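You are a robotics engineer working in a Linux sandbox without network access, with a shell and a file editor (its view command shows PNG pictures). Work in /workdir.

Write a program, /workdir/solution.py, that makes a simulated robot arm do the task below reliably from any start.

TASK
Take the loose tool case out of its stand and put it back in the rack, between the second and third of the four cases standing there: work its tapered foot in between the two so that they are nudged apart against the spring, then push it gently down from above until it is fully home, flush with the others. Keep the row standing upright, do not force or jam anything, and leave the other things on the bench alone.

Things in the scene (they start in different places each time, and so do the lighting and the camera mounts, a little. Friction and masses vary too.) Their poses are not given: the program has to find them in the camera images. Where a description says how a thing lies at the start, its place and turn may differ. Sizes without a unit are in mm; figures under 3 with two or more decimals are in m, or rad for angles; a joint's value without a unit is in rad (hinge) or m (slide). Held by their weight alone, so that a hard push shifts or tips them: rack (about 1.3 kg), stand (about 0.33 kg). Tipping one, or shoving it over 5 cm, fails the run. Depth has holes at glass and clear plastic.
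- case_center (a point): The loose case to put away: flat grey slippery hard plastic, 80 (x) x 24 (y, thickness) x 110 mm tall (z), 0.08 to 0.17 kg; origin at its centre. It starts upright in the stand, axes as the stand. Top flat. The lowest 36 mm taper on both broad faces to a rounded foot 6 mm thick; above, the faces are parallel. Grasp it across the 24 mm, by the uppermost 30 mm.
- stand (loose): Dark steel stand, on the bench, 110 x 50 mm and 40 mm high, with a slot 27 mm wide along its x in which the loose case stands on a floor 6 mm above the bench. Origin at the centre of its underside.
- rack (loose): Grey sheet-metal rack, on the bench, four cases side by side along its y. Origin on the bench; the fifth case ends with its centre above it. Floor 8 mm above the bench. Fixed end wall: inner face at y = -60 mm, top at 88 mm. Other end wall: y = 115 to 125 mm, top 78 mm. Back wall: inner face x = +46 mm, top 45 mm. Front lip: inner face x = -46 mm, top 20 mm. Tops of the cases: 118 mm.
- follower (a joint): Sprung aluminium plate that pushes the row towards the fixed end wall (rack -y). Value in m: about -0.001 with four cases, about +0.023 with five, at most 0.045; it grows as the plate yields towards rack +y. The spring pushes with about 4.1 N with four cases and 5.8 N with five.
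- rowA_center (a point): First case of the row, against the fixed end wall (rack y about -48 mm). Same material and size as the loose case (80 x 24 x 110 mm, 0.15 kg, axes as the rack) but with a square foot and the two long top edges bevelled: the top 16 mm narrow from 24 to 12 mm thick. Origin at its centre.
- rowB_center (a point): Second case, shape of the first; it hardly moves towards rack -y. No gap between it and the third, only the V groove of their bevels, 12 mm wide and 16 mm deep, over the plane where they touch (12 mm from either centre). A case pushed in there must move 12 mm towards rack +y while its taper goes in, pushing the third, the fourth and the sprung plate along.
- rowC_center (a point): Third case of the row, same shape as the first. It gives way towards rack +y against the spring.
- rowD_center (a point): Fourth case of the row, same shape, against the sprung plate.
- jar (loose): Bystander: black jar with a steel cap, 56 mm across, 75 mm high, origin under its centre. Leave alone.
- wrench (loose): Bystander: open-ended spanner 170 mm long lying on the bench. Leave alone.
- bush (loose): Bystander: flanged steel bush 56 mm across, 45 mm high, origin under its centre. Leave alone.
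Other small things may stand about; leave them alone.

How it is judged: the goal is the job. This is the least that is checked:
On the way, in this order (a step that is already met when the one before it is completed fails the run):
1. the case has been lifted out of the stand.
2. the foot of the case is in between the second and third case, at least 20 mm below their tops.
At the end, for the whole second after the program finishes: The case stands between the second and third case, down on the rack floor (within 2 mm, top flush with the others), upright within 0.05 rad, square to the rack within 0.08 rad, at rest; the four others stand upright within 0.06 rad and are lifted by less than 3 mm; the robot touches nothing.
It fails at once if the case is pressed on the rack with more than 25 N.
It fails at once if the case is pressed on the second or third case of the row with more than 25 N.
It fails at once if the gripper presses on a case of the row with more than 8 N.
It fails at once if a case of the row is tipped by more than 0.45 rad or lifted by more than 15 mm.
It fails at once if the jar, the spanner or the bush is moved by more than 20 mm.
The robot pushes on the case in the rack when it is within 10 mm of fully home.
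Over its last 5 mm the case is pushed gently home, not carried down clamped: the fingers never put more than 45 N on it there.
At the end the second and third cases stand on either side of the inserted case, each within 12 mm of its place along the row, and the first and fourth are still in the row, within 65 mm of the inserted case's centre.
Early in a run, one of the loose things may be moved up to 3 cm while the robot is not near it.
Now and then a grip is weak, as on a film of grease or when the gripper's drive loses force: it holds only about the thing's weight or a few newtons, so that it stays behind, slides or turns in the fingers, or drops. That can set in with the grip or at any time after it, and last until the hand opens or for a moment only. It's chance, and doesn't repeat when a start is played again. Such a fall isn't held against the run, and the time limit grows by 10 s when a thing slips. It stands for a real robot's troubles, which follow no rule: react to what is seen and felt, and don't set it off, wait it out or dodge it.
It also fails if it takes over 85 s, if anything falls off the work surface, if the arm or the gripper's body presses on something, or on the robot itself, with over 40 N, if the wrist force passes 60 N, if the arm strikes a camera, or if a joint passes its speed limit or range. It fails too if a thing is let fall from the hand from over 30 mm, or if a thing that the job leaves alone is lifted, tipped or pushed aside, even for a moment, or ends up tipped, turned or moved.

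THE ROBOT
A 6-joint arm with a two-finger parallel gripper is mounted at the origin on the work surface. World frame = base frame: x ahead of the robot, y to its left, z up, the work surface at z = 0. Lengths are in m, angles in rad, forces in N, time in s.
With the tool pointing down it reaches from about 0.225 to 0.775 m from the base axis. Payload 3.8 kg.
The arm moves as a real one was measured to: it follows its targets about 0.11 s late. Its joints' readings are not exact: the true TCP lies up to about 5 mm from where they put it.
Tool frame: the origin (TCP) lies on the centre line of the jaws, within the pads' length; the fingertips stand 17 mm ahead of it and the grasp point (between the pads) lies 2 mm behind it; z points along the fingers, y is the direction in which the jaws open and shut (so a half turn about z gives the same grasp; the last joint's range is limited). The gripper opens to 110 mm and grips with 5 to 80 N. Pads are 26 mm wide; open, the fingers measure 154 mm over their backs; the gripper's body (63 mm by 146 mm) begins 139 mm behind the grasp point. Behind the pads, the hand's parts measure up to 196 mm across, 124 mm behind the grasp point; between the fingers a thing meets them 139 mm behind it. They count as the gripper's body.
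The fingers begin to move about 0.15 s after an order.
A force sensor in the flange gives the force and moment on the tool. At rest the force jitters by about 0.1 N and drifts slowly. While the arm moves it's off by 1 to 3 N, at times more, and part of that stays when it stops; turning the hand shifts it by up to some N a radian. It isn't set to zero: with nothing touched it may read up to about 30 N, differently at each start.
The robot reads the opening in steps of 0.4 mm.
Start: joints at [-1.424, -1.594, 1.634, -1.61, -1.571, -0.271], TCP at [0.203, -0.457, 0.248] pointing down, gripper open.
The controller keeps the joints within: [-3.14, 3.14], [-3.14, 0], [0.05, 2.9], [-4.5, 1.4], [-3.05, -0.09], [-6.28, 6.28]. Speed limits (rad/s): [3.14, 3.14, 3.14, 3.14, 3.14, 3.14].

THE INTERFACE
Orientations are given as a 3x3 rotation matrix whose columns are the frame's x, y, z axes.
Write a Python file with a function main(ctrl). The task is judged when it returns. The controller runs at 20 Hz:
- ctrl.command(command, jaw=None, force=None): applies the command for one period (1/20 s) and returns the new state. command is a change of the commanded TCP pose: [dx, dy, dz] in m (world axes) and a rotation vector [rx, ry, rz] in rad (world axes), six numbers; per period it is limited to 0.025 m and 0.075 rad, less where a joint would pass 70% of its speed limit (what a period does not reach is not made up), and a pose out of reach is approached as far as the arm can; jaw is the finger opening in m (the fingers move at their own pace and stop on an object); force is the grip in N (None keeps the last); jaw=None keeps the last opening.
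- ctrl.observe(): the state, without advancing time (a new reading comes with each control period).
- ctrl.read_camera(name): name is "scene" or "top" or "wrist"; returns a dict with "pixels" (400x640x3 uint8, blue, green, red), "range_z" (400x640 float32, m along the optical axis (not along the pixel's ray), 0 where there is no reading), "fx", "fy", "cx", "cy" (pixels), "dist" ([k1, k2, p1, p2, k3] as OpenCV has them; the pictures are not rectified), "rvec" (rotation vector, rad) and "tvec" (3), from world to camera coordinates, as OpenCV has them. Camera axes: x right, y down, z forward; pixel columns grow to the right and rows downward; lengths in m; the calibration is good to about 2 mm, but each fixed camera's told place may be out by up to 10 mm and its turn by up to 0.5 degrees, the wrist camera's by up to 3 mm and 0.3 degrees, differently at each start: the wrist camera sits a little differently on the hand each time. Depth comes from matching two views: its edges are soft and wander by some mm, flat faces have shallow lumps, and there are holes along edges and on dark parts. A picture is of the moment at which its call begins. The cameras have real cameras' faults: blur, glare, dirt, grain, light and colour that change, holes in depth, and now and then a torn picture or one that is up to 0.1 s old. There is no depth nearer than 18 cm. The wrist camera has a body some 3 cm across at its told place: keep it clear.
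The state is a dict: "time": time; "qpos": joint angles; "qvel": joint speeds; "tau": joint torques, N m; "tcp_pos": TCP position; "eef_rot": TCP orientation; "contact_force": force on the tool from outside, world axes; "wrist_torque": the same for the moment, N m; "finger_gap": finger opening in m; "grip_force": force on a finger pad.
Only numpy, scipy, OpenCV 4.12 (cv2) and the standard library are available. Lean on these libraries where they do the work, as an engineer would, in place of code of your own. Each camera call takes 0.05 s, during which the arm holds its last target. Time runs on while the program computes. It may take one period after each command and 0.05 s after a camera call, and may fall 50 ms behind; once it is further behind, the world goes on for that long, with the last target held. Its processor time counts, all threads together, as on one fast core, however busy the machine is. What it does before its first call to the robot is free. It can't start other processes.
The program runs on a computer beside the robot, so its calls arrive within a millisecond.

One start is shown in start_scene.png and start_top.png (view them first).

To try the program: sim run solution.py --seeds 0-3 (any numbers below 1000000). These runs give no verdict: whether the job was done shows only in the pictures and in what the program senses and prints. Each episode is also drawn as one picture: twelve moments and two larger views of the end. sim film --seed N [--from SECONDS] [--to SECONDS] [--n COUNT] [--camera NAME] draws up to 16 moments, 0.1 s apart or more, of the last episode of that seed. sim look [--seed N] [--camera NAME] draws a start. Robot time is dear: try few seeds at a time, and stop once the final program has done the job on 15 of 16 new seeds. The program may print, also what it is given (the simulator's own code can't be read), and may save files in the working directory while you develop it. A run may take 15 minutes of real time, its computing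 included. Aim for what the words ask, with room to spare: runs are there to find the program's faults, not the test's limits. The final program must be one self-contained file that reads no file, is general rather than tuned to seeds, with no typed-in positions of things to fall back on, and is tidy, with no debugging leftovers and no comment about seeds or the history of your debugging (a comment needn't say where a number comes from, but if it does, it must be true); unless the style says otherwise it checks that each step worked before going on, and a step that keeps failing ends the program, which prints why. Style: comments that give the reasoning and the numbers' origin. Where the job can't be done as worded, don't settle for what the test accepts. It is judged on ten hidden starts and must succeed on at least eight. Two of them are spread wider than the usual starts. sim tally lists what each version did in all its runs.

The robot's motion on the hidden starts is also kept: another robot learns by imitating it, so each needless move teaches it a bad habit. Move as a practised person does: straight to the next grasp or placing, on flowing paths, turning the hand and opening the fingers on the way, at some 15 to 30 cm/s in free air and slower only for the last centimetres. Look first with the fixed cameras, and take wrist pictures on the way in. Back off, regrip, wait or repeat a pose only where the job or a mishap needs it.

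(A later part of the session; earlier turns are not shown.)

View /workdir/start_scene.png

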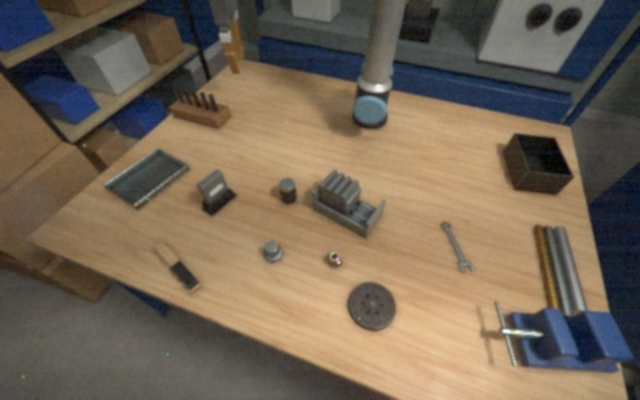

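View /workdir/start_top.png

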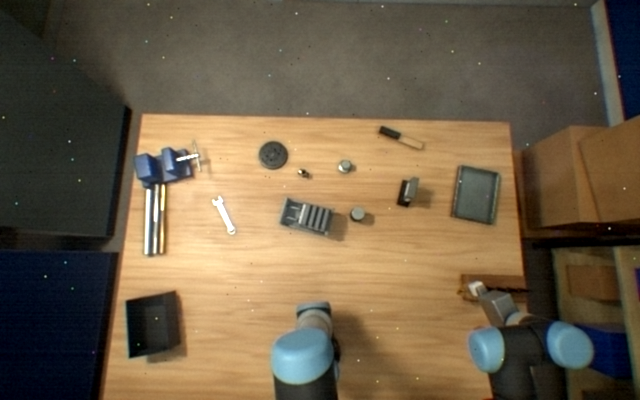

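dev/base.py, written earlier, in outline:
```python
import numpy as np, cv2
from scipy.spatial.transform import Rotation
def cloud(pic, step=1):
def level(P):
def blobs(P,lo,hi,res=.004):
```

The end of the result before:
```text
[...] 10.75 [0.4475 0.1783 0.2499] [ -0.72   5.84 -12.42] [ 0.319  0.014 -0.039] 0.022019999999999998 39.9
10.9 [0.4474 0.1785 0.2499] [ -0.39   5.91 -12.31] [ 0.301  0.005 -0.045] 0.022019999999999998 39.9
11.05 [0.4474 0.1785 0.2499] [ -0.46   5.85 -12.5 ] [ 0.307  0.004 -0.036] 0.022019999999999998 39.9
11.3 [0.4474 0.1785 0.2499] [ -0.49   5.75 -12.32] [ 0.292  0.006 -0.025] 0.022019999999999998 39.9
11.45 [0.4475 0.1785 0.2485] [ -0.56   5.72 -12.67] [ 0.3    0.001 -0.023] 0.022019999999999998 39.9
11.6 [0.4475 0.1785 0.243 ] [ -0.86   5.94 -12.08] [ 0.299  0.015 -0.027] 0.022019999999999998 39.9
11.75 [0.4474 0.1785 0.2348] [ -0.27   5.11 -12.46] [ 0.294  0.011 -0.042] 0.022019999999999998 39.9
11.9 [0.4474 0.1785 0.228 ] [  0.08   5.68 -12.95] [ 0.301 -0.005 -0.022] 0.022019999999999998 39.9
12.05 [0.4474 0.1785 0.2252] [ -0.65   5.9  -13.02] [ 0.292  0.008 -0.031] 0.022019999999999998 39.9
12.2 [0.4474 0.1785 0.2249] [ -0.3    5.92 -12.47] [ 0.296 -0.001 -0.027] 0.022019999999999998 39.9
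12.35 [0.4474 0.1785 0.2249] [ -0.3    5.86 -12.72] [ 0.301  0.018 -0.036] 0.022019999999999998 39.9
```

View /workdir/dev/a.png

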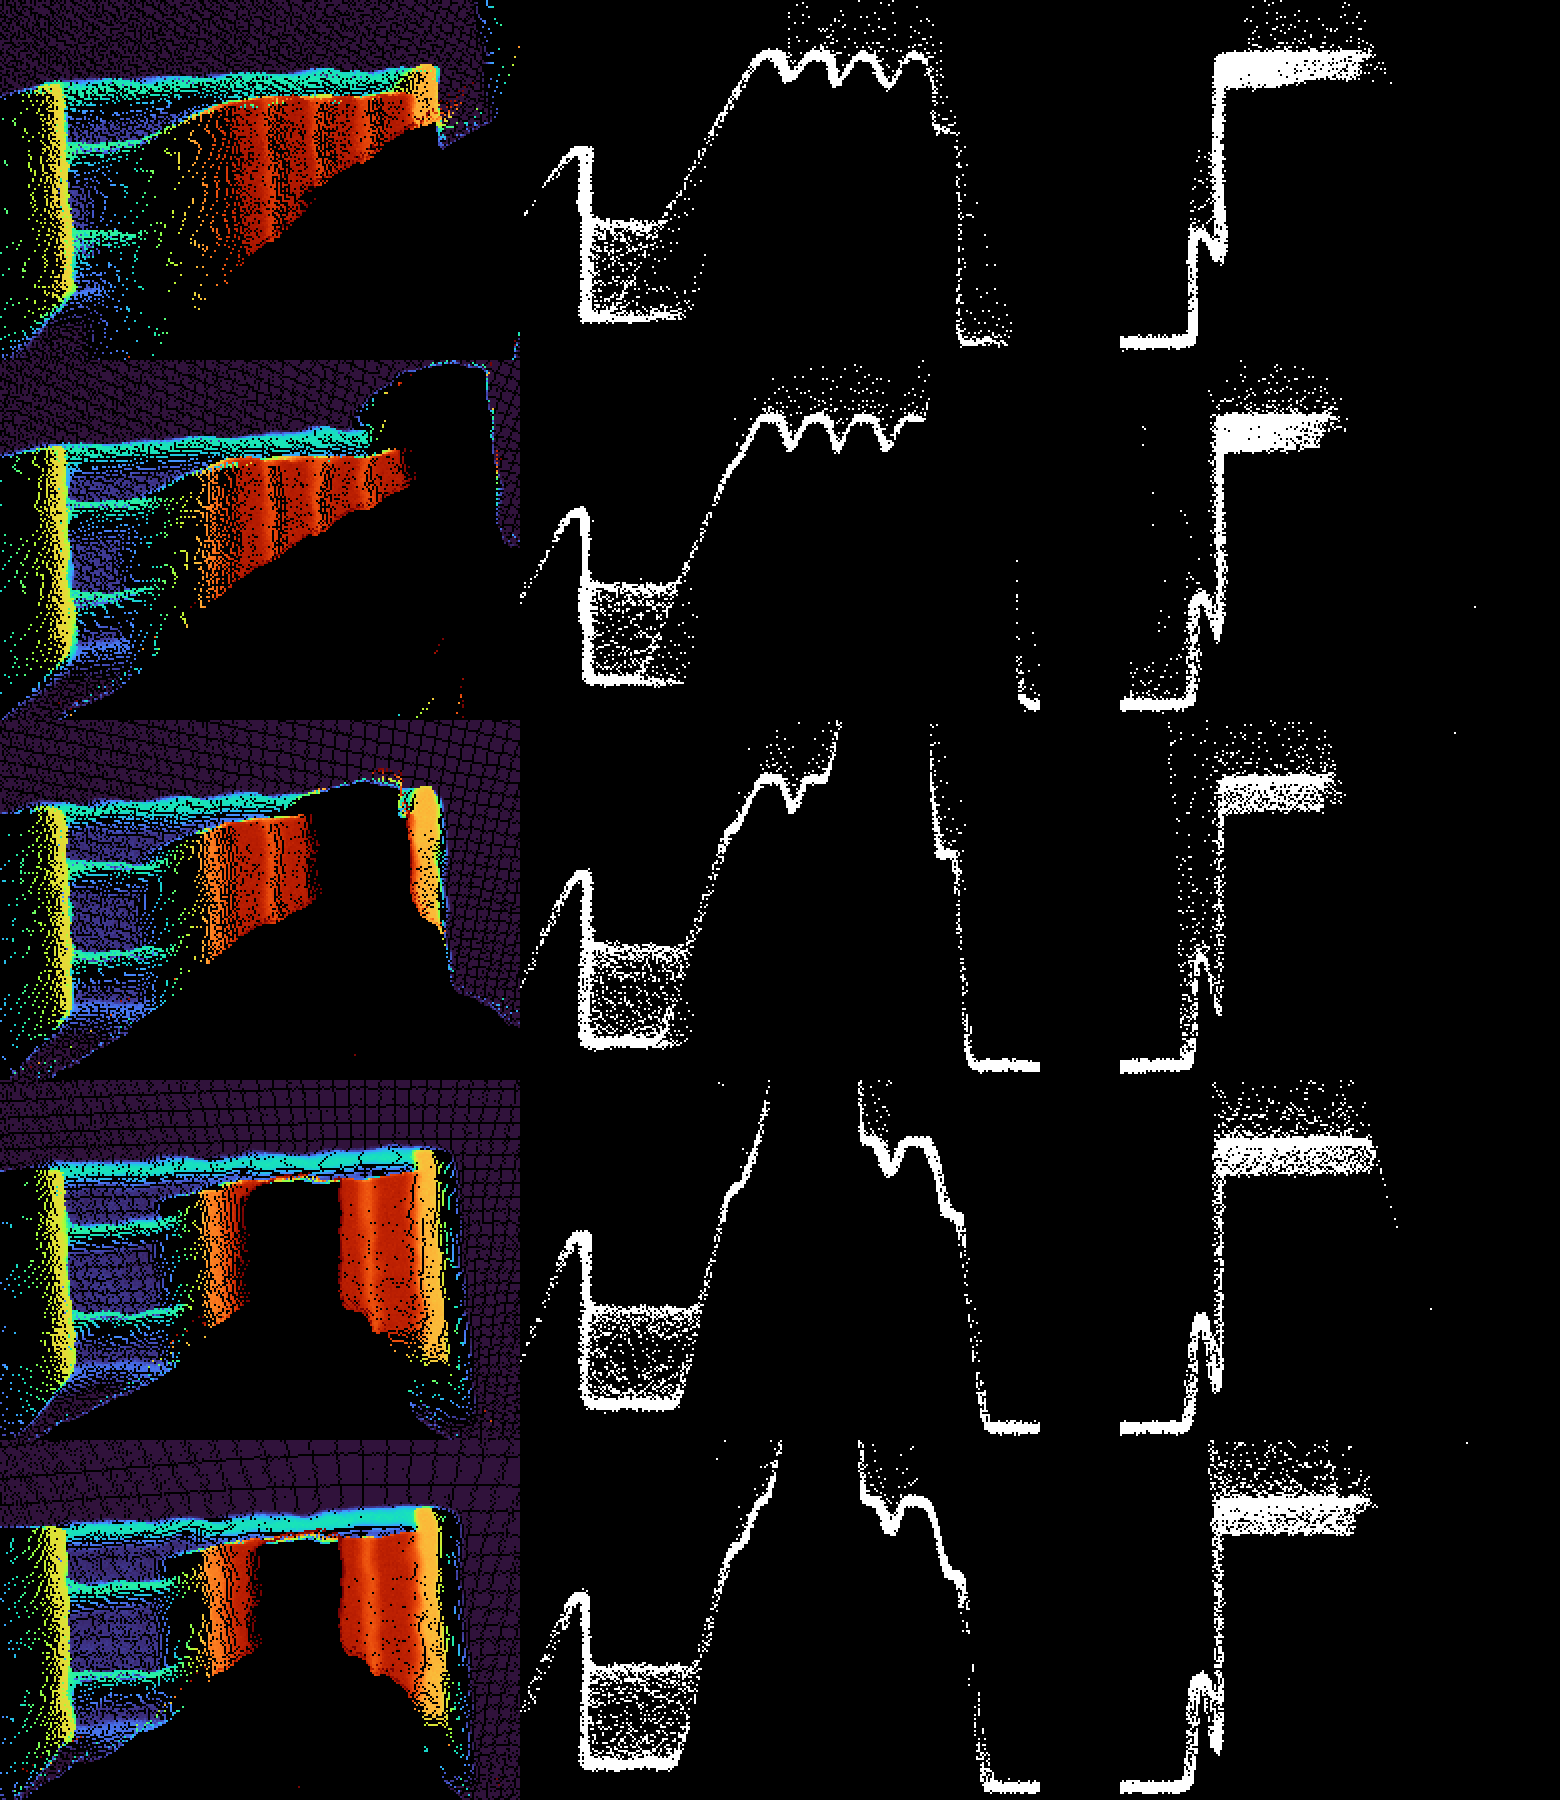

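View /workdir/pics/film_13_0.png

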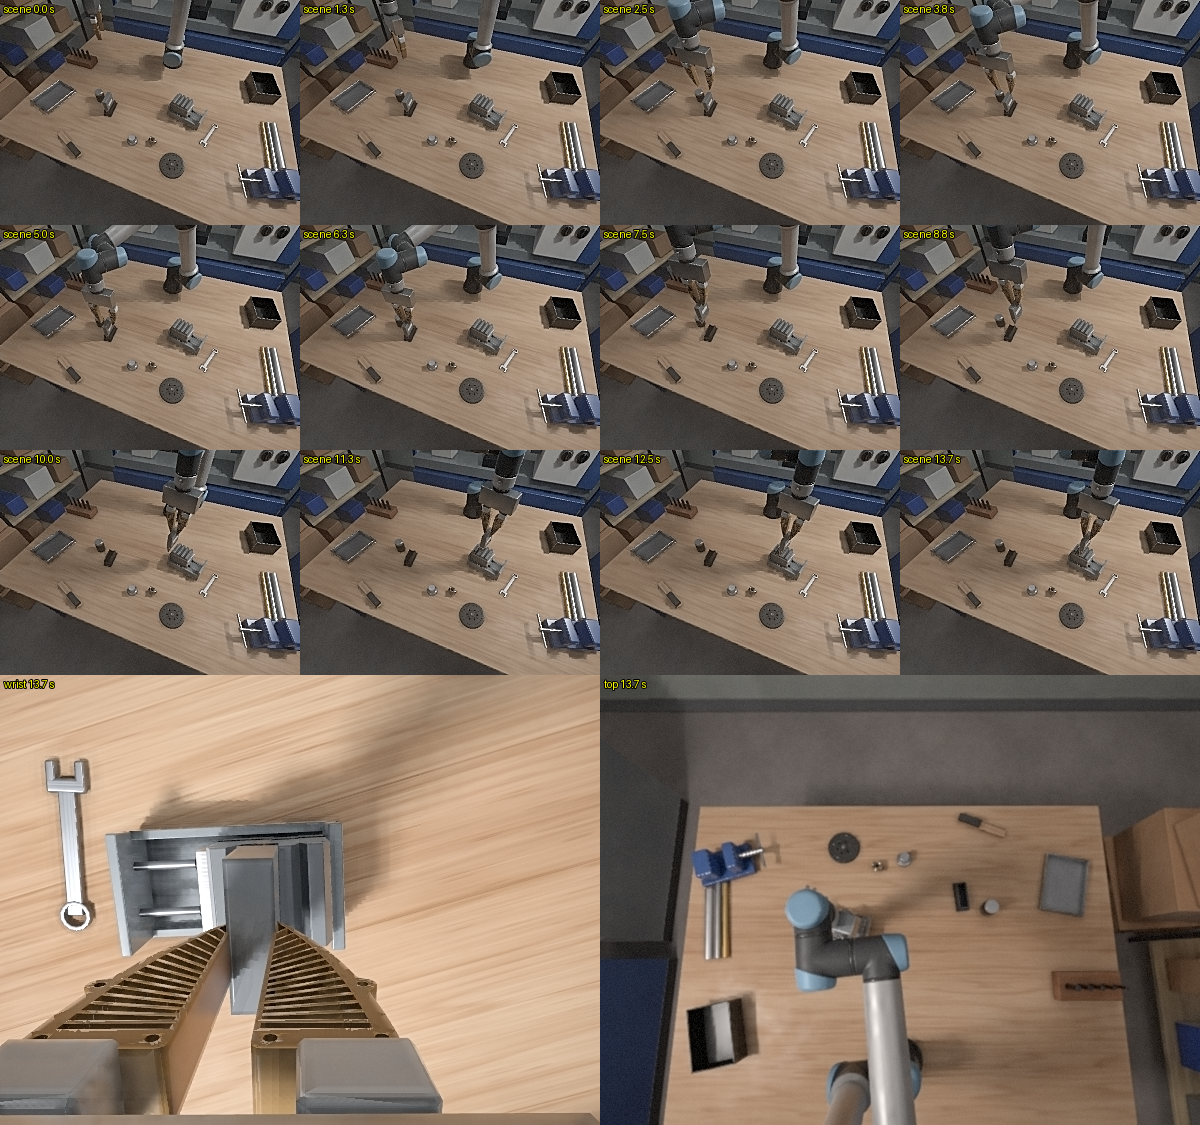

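```bash
cd /workdir/dev; cat > t3.py <<'E'
from base import *;import pickle,v
np.set_printoptions(precision=4,suppress=True,linewidth=170)
T=[]
def show(P,s,name):
    Q=(P-s['tcp_pos'])@s['eef_rot'];Q=Q[(Q[:,2]<.03)&(abs(Q[:,1])<.08)&(abs(Q[:,0])<.05)]
    G=np.zeros((200,640,3),np.uint8);G[np.clip(((Q[:,2]+.02)*4e3).astype(int),0,199),((.08-Q[:,1])*4e3).astype(int).clip(0,639)]=255
    m=Q[:,2]<.012
    H=np.zeros((200,640,3),np.uint8);H[np.clip(((Q[m,0]+.025)*4e3).astype(int),0,199),((.08-Q[m,1])*4e3).astype(int).clip(0,639)]=255
    G[:,320]=H[:,320]=(0,0,255);G[148]=(0,255,0);H[100]=(0,255,0)
    T.append(np.hstack([G,H]))
    o=[]
    for sg in(1,-1):
        F=Q[(Q[:,1]*sg>s['finger_gap']/2-.008)&(Q[:,2]<.008)&(Q[:,2]>-.008)&(abs(Q[:,0])<.02)]
        o.append(np.median(F[F[:,0]>-.005,1]));o.append(np.median(F[:,0]));o.append(np.percentile(F[:,1]*sg,10)*sg)
    print(name,np.array(o)*1e3,(o[0]+o[3])*500,(o[2]+o[5])*500)
for i in range(12):
    d=pickle.load(open(f'g{i}.pkl','rb'));show(cloud(d['wrist']),d['s'],i)
T=T[:4]
log,pics=pickle.load(open('r0.pkl','rb'));pics=pics[1:]
for i in(2,4,5,13,21): show(cloud(pics[i][2]),pics[i][1],i)
cv2.imwrite('a.png',np.vstack(T))
def fk(q,d,a):
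    M=np.eye(4)
    for t,dd,aa,al in zip(q,d,a,[np.pi/2,0,0,np.pi/2,-np.pi/2,0]):
        c,s,ca,sa=np.cos(t),np.sin(t),np.cos(al),np.sin(al)
        M=M@np.array([[c,-s*ca,s*sa,aa*c],[s,c*ca,-c*sa,aa*s],[0,sa,ca,dd],[0,0,0,1]])
    return M
for d,a in(([.1625,0,0,.1333,.0997,.0996],[0,-.425,-.3922,0,0,0]),([.089159,0,0,.10915,.09465,.0823],[0,-.425,-.39225,0,0,0])):
  for k in(0,60,200):
    s=log[k][3];M=np.diag([-1,-1,1,1])@fk(s['qpos'],d,a);print(M[:3,:3].T@(s['tcp_pos']-M[:3,3]),(M[:3,:3].T@s['eef_rot']).round(3).ravel())
E
python3 t3.py
```

View /workdir/dev/a.png

```text
0 [ 57.4514  -0.56    56.9064 -53.0626  -7.184  -52.7418] 2.1943988504021967 2.082288503800024
1 [ 55.2797  -1.3523  54.8553 -55.7333  -6.9869 -55.5328] -0.2267558831627811 -0.33874603290980076
2 [ 55.8281  -4.7653  54.9498 -55.3865  -7.8938 -54.8435] 0.2208274455114366 0.05315113219258802
3 [ 54.636   -4.6564  53.9267 -55.9711 -10.9446 -55.5032] -0.6675400482269236 -0.7882589297421478
4 [ 55.2302  -2.3898  54.3416 -55.2523  -6.5464 -54.7914] -0.011052905589174072 -0.2248861895147447
5 [ 55.3602  -1.5553  54.6929 -55.1966  -7.5803 -54.7502] 0.08179812247301535 -0.028640588527684835
6 [ 54.2606  -2.6647  53.6346 -55.9453  -8.3434 -55.4397] -0.8423192698640072 -0.902590515419504
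7 [ 53.9205  -2.8527  53.4601 -56.3498  -8.6331 -55.8894] -1.2146410881813674 -1.2146313824892632
8 [ 56.9108  -1.7795  56.354  -53.8264  -7.9114 -53.6115] 1.5421862559755646 1.3712902877272872
9 [ 55.9186  -3.0683  55.3933 -53.8351  -8.1426 -53.5165] 1.0417650580692752 0.9384391842614769
10 [ 57.1346  -2.6429  56.5516 -52.8148  -7.753  -52.271 ] 2.159911848846653 2.140293049386944
11 [ 53.8148  -1.7464  53.1384 -55.9858  -6.207  -55.1556] -1.0854791910977768 -1.008578130978842
2 [ 34.7738  -4.118   34.3342 -35.6942  -7.9914 -35.5871] -0.4602127169840986 -0.6264599954875285
4 [ 35.0387  -3.4399  34.5513 -35.6737  -7.4545 -35.5634] -0.3175205092550912 -0.5060843154249712
5 [ 34.9444  -3.9248  34.6866 -35.9148  -7.7064 -35.4646] -0.48523765668985475 -0.38897841759281265
13 [ 6.8716 -4.3879  3.9288 -5.146  -7.9087 -3.806 ] 0.8628081531389191 0.06143520768024809
21 [ 6.9361 -4.3927  3.9815 -4.6765 -8.3001 -3.7456] 1.1298050810189084 0.1179890994495985
[-0.0006 -0.0003  0.2242] [ 0. -1.  0.  1.  0.  0. -0.  0.  1.]
[-0.0005 -0.0005  0.2242] [ 0. -1.  0.  1.  0. -0.  0.  0.  1.]
[-0.0007  0.0002  0.2242] [ 0. -1.  0.  1.  0.  0. -0.  0.  1.]
[-0.0226 -0.0116  0.1681] [ 0. -1.  0.  1.  0.  0. -0.  0.  1.]
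[-0.0163 -0.0194  0.1681] [ 0. -1.  0.  1.  0. -0.  0.  0.  1.]
[-0.0249  0.0047  0.1682] [ 0. -1.  0.  1.  0.  0. -0.  0.  1.]
```

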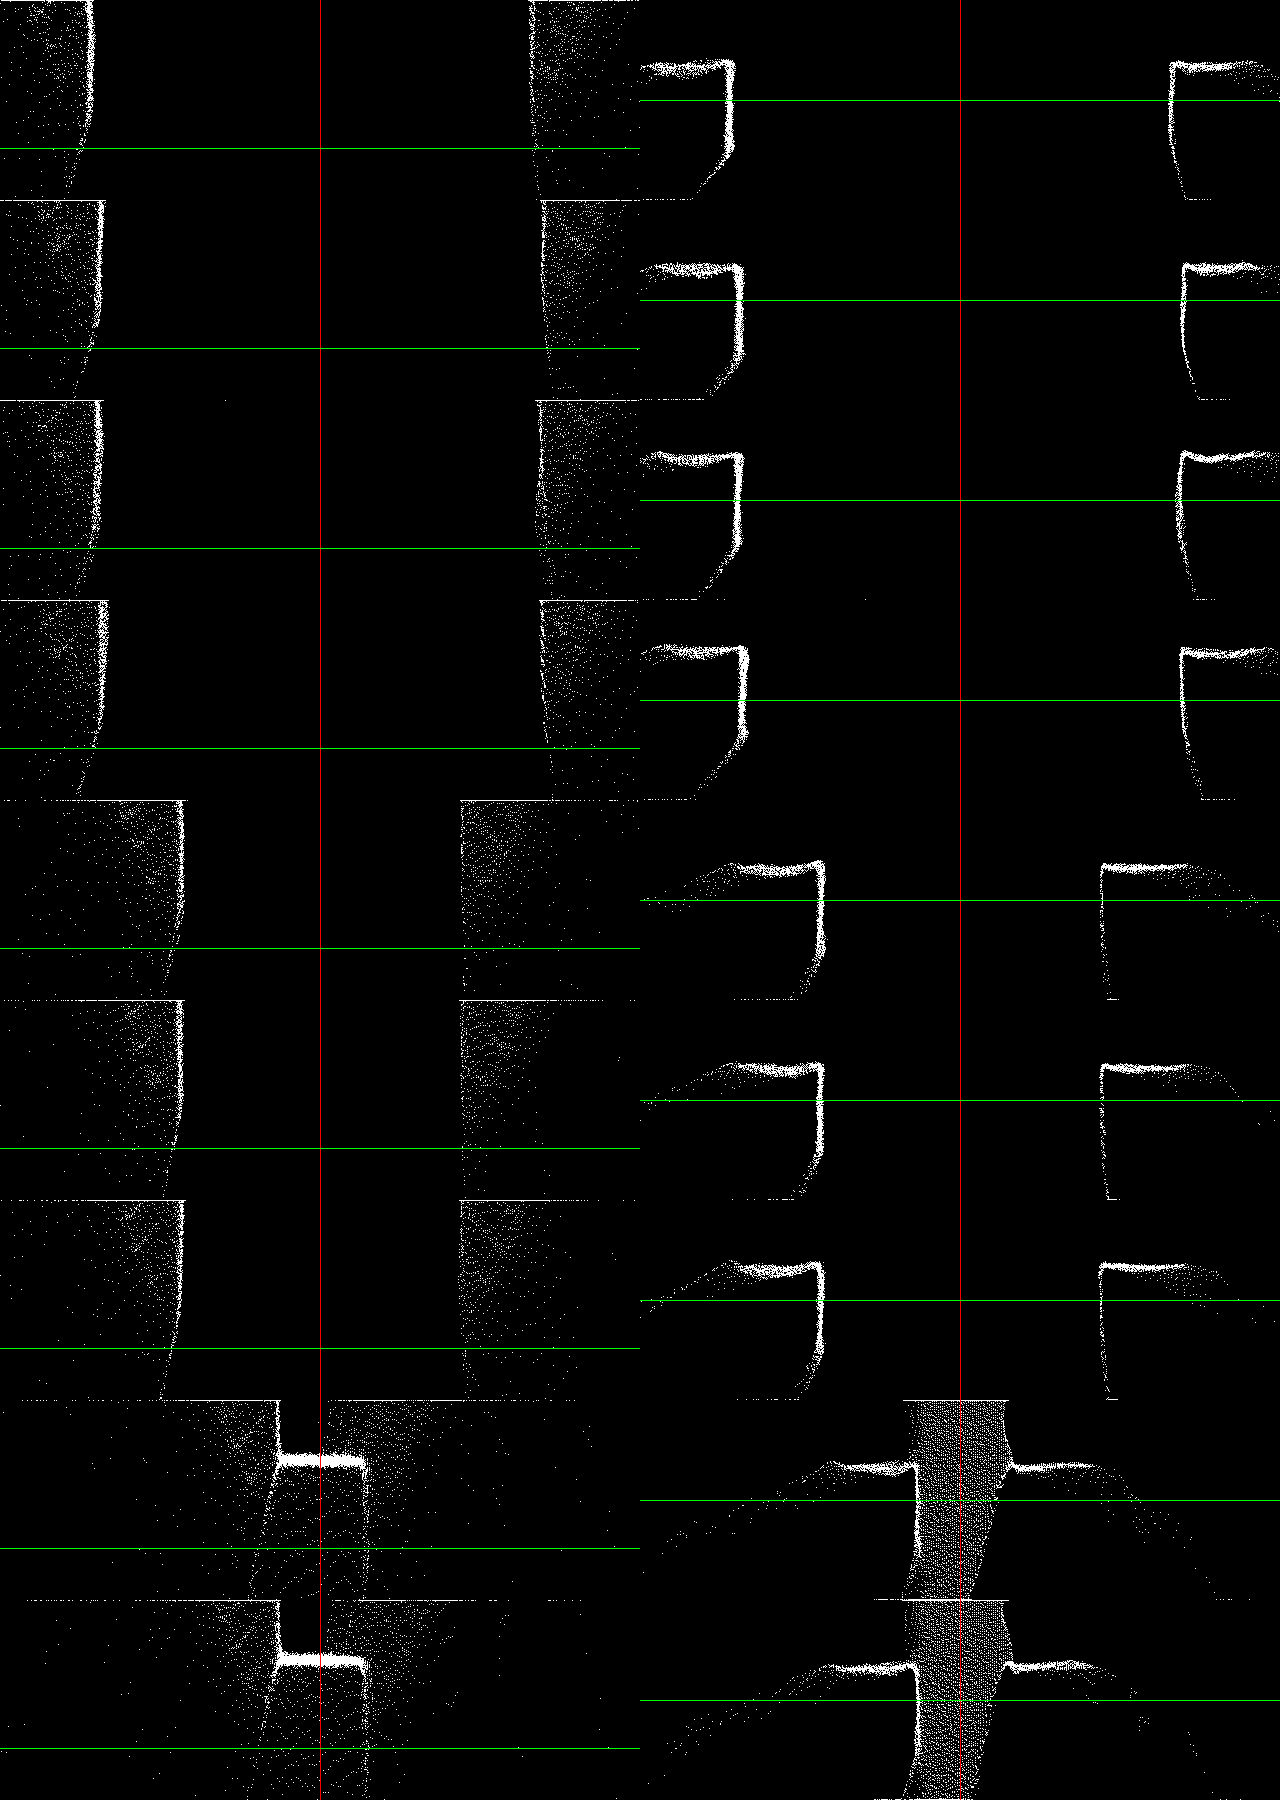

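```bash
cd /workdir; cat > solution.py <<'E'
"""Take the loose tool case from its stand and put it in the middle of the sprung row."""
import cv2
import numpy as np
from scipy.ndimage import map_coordinates
from scipy.spatial.transform import Rotation

cv2.setNumThreads(1)

DT = 0.05
UP = np.array([0.0, 0.0, 1.0])
CASE_W, CASE_T, CASE_H = 0.080, 0.024, 0.110
ROW_TOP = 0.118
TIP = 0.017
GRIP_DEPTH = 0.026
GRIP_FORCE = 40.0
FREE_SPEED = 0.27


class Failure(Exception):
    pass


def rot_z(angle):
    c, s = np.cos(angle), np.sin(angle)
    return np.array([[c, -s, 0.0], [s, c, 0.0], [0.0, 0.0, 1.0]])


def rotation(vector):
    return cv2.Rodrigues(np.asarray(vector, float))[0]


def turn_between(start, end):
    return Rotation.from_matrix(end @ start.T).as_rotvec()


FLIP = np.diag([-1.0, 1.0, -1.0])


def outward(yaw, place):
    radial = np.arctan2(place[1], place[0])
    return radial + (yaw - radial + np.pi / 2) % np.pi - np.pi / 2


_rays = {}


def cloud(picture, step=1):
    key = (picture["fx"], step)
    if key not in _rays:
        k = np.array([[picture["fx"], 0, picture["cx"]], [0, picture["fy"], picture["cy"]], [0, 0, 1]])
        rows, columns = picture["range_z"].shape
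        pixels = np.mgrid[0:rows:step, 0:columns:step][::-1].reshape(2, -1).T.astype(np.float32)
        flat = cv2.undistortPoints(pixels[:, None].copy(), k, np.asarray(picture["dist"], float))[:, 0]
        _rays[key] = np.c_[flat, np.ones(len(flat))]
    depth = picture["range_z"][::step, ::step].ravel()
    seen = depth > 0
    return (_rays[key][seen] * depth[seen, None] - picture["tvec"]) @ rotation(picture["rvec"])


def bench_plane(points):
    low = points[np.abs(points[:, 2]) < 0.03][::11]
    for tolerance in (0.015, 0.008, 0.005):
        a = np.c_[low[:, :2], np.ones(len(low))]
        plane = np.linalg.lstsq(a, low[:, 2], rcond=None)[0]
        low = low[np.abs(low[:, 2] - a @ plane) < tolerance]
    return plane


def blobs(points, cell=0.004):
    if len(points) == 0:
        return []
    ij = ((points[:, :2] - points[:, :2].min(0)) / cell).astype(int)
    grid = np.zeros(ij.max(0) + 1, np.uint8)
    grid[ij[:, 0], ij[:, 1]] = 1
    labels = cv2.connectedComponents(cv2.dilate(grid, np.ones((3, 3), np.uint8)))[1][ij[:, 0], ij[:, 1]]
    return [points[labels == i] for i in np.flatnonzero(np.bincount(labels) >= 30)]


def rectangle(points):
    xy = points[:: len(points) // 1500 + 1, :2]
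    angles = np.arange(0, np.pi / 2, 0.02)
    cos, sin = np.cos(angles), np.sin(angles)
    u0, u1 = np.percentile(np.c_[cos, sin] @ xy.T, [2, 98], axis=1)
    v0, v1 = np.percentile(np.c_[-sin, cos] @ xy.T, [2, 98], axis=1)
    i = np.argmin((u1 - u0) * (v1 - v0))
    centre = rot_z(angles[i])[:2, :2] @ [(u0[i] + u1[i]) / 2, (v0[i] + v1[i]) / 2]
    length, width = u1[i] - u0[i], v1[i] - v0[i]
    if length >= width:
        return centre, angles[i], length, width
    return centre, angles[i] - np.pi / 2, width, length


def box_distance(p, low, high):
    d = [np.maximum(low[i] - p[i], p[i] - high[i]) for i in range(3)]
    return np.maximum(np.maximum(d[0], d[1]), d[2])


class RackModel:
    LOW = np.array([-0.085, -0.100, 0.020])
    HIGH = np.array([0.085, 0.155, 0.145])
    CELL = 0.001

    def __init__(self):
        axes = [np.arange(a, b, self.CELL, dtype=np.float32) for a, b in zip(self.LOW, self.HIGH)]
        p = np.meshgrid(*axes, indexing="ij", sparse=True)
        parts = [((-0.054, -0.070, 0), (0.054, -0.060, 0.088)),
                 ((-0.054, 0.115, 0), (0.054, 0.125, 0.078)),
                 ((0.046, -0.070, 0), (0.054, 0.125, 0.045)),
                 ((-0.040, 0.036, 0), (0.040, 0.046, 0.098)),
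                 ((-0.040, -0.060, 0), (0.040, 0.036, 0.102))]
        field = np.inf
        for low, high in parts:
            field = np.minimum(field, box_distance(p, low, high))
        for y in (-0.048, -0.024, 0.0, 0.024):
            body = box_distance(p, (-0.04, y - 0.012, 0), (0.04, y + 0.012, ROW_TOP))
            bevel = ((np.abs(p[1] - y) - 0.006) * 16 + (p[2] - ROW_TOP) * 6) / np.hypot(16, 6)
            field = np.minimum(field, np.maximum(body, bevel))
        self.field = field.astype(np.float32)

    def distance(self, points, pose):
        local = (points - pose[:3]) @ rot_z(pose[3])
        return map_coordinates(self.field, ((local - self.LOW) / self.CELL).T, order=1, mode="nearest")

    def search(self, points, pose, yaws, reach):
        points = points[:: len(points) // 300 + 1]
        steps = np.arange(-reach, reach + 1e-6, 0.004)
        shifts = np.round(steps / self.CELL).astype(int)
        size = self.field.shape
        best = (-1.0, pose)
        for yaw in yaws:
            cells = np.round(((points - pose[:3]) @ rot_z(yaw) - self.LOW) / self.CELL).astype(int)
            i = np.clip(cells[:, 0] - shifts[:, None], 0, size[0] - 1)[:, None]
            j = np.clip(cells[:, 1] - shifts[:, None], 0, size[1] - 1)[None]
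            k = np.clip(cells[:, 2], 0, size[2] - 1)
            score = np.maximum(1 - np.abs(self.field[i, j, k]) / 0.006, 0).mean(-1)
            a, b = np.unravel_index(score.argmax(), score.shape)
            if score[a, b] > best[0]:
                best = (score[a, b], np.r_[pose[:3] + rot_z(yaw) @ [steps[a], steps[b], 0], yaw])
        return best

    def refine(self, points, pose):
        points = points[:: len(points) // 2500 + 1]
        return register(lambda x: self.distance(points, x), pose, [3e-4, 3e-4, 3e-4, 5e-3])


def register(distance, pose, deltas):
    pose = np.array(pose, float)
    deltas = np.diag(deltas)
    for scale in (0.004, 0.003, 0.002, 0.002, 0.0015, 0.0015, 0.0015):
        error = distance(pose)
        slope = np.array([distance(pose + d) - error for d in deltas])
        weighted = slope / (1 + (error / scale) ** 2) ** 2
        pose -= deltas @ np.linalg.solve(weighted @ slope.T + 1e-7 * np.eye(len(pose)), weighted @ error)
    return pose, np.abs(distance(pose))
E
cd dev; cat > t4.py <<'E'
import sys;sys.path.insert(0,'..')
from solution import *;import pickle,time
np.set_printoptions(precision=4,suppress=True,linewidth=170)
M=RackModel()
log,pics=pickle.load(open('r0.pkl','rb'));pics=pics[1:]
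T=[]
for i in range(14,22):
    t=time.process_time()
    P=cloud(pics[i][2],2);k=bench_plane(P);pr=np.array([.43,.16,0,-.25]);pr[2]=k@[*pr[:2],1]
    Q=P[(P[:,2]>pr[2]+.055)&(P[:,2]<pr[2]+.124)&(np.hypot(*(P[:,:2]-pr[:2]).T)<.18)]
    t1=time.process_time()
    sc,p=M.search(Q,pr,pr[3]+np.arange(-.18,.19,.06),.048);t2=time.process_time()
    p2,e=M.refine(Q,p);t3=time.process_time()
    print(i,len(Q),round(sc,2),p,p2,(e<.002).mean().round(2),np.array([t1-t,t2-t1,t3-t2]))
    if i in(16,17,19,21):
      L=(P-p2[:3])@rot_z(p2[3]);L=L[(L[:,2]>.02)&(L[:,2]<.14)&(abs(L[:,0])<.07)&(abs(L[:,1]-.025)<.12)]
      G=cv2.resize(np.uint8(M.field[85].T[::-1]<0)*70,None,fx=3,fy=3);G=np.dstack([G]*3);m=abs(L[:,0])<.032
      G[((.145-L[m,2])*3e3).astype(int).clip(0,374),((L[m,1]+.1)*3e3).astype(int)]=(0,255,255)
      H=cv2.resize(np.uint8(M.field[:,:,40]<0)*70,None,fx=3,fy=3);H=np.dstack([H]*3);m=(L[:,2]>.05)&(L[:,2]<.105)
      H[((L[m,0]+.085)*3e3).astype(int),((L[m,1]+.1)*3e3).astype(int)]=(0,255,255)
      T.append(np.hstack([G,H[67:442]]))
cv2.imwrite('a.png',np.vstack(T))
E
python3 t4.py
```

View /workdir/dev/a.png

```text
14 1811 0.82 [ 0.4495  0.188   0.0001 -0.25  ] [ 0.4506  0.1885 -0.0003 -0.2518] 0.91 [0.0113 0.0139 0.0045]
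15 2749 0.81 [ 0.4495  0.188  -0.0007 -0.25  ] [ 0.4504  0.1894 -0.0003 -0.2554] 0.89 [0.0035 0.0114 0.0038]
16 2422 0.75 [ 0.4505  0.1919 -0.0016 -0.25  ] [ 0.4508  0.1901 -0.0012 -0.2439] 0.89 [0.0035 0.0113 0.0061]
17 1833 0.77 [ 0.4524  0.1906 -0.0025 -0.31  ] [ 0.451   0.19   -0.0021 -0.2539] 0.9 [0.0041 0.0117 0.0048]
18 1535 0.77 [ 0.4495  0.188  -0.0034 -0.25  ] [ 0.451   0.1895 -0.0029 -0.2563] 0.9 [0.0036 0.0114 0.004 ]
19 1926 0.82 [ 0.4495  0.188  -0.0039 -0.25  ] [ 0.4501  0.1893 -0.0035 -0.2376] 0.89 [0.0035 0.014  0.005 ]
20 1935 0.8 [ 0.4495  0.188  -0.0039 -0.25  ] [ 0.4498  0.1894 -0.0036 -0.2397] 0.88 [0.004  0.0168 0.0051]
21 2222 0.82 [ 0.4495  0.188  -0.0037 -0.25  ] [ 0.4502  0.189  -0.0034 -0.2467] 0.88 [0.0036 0.0121 0.0055]
```

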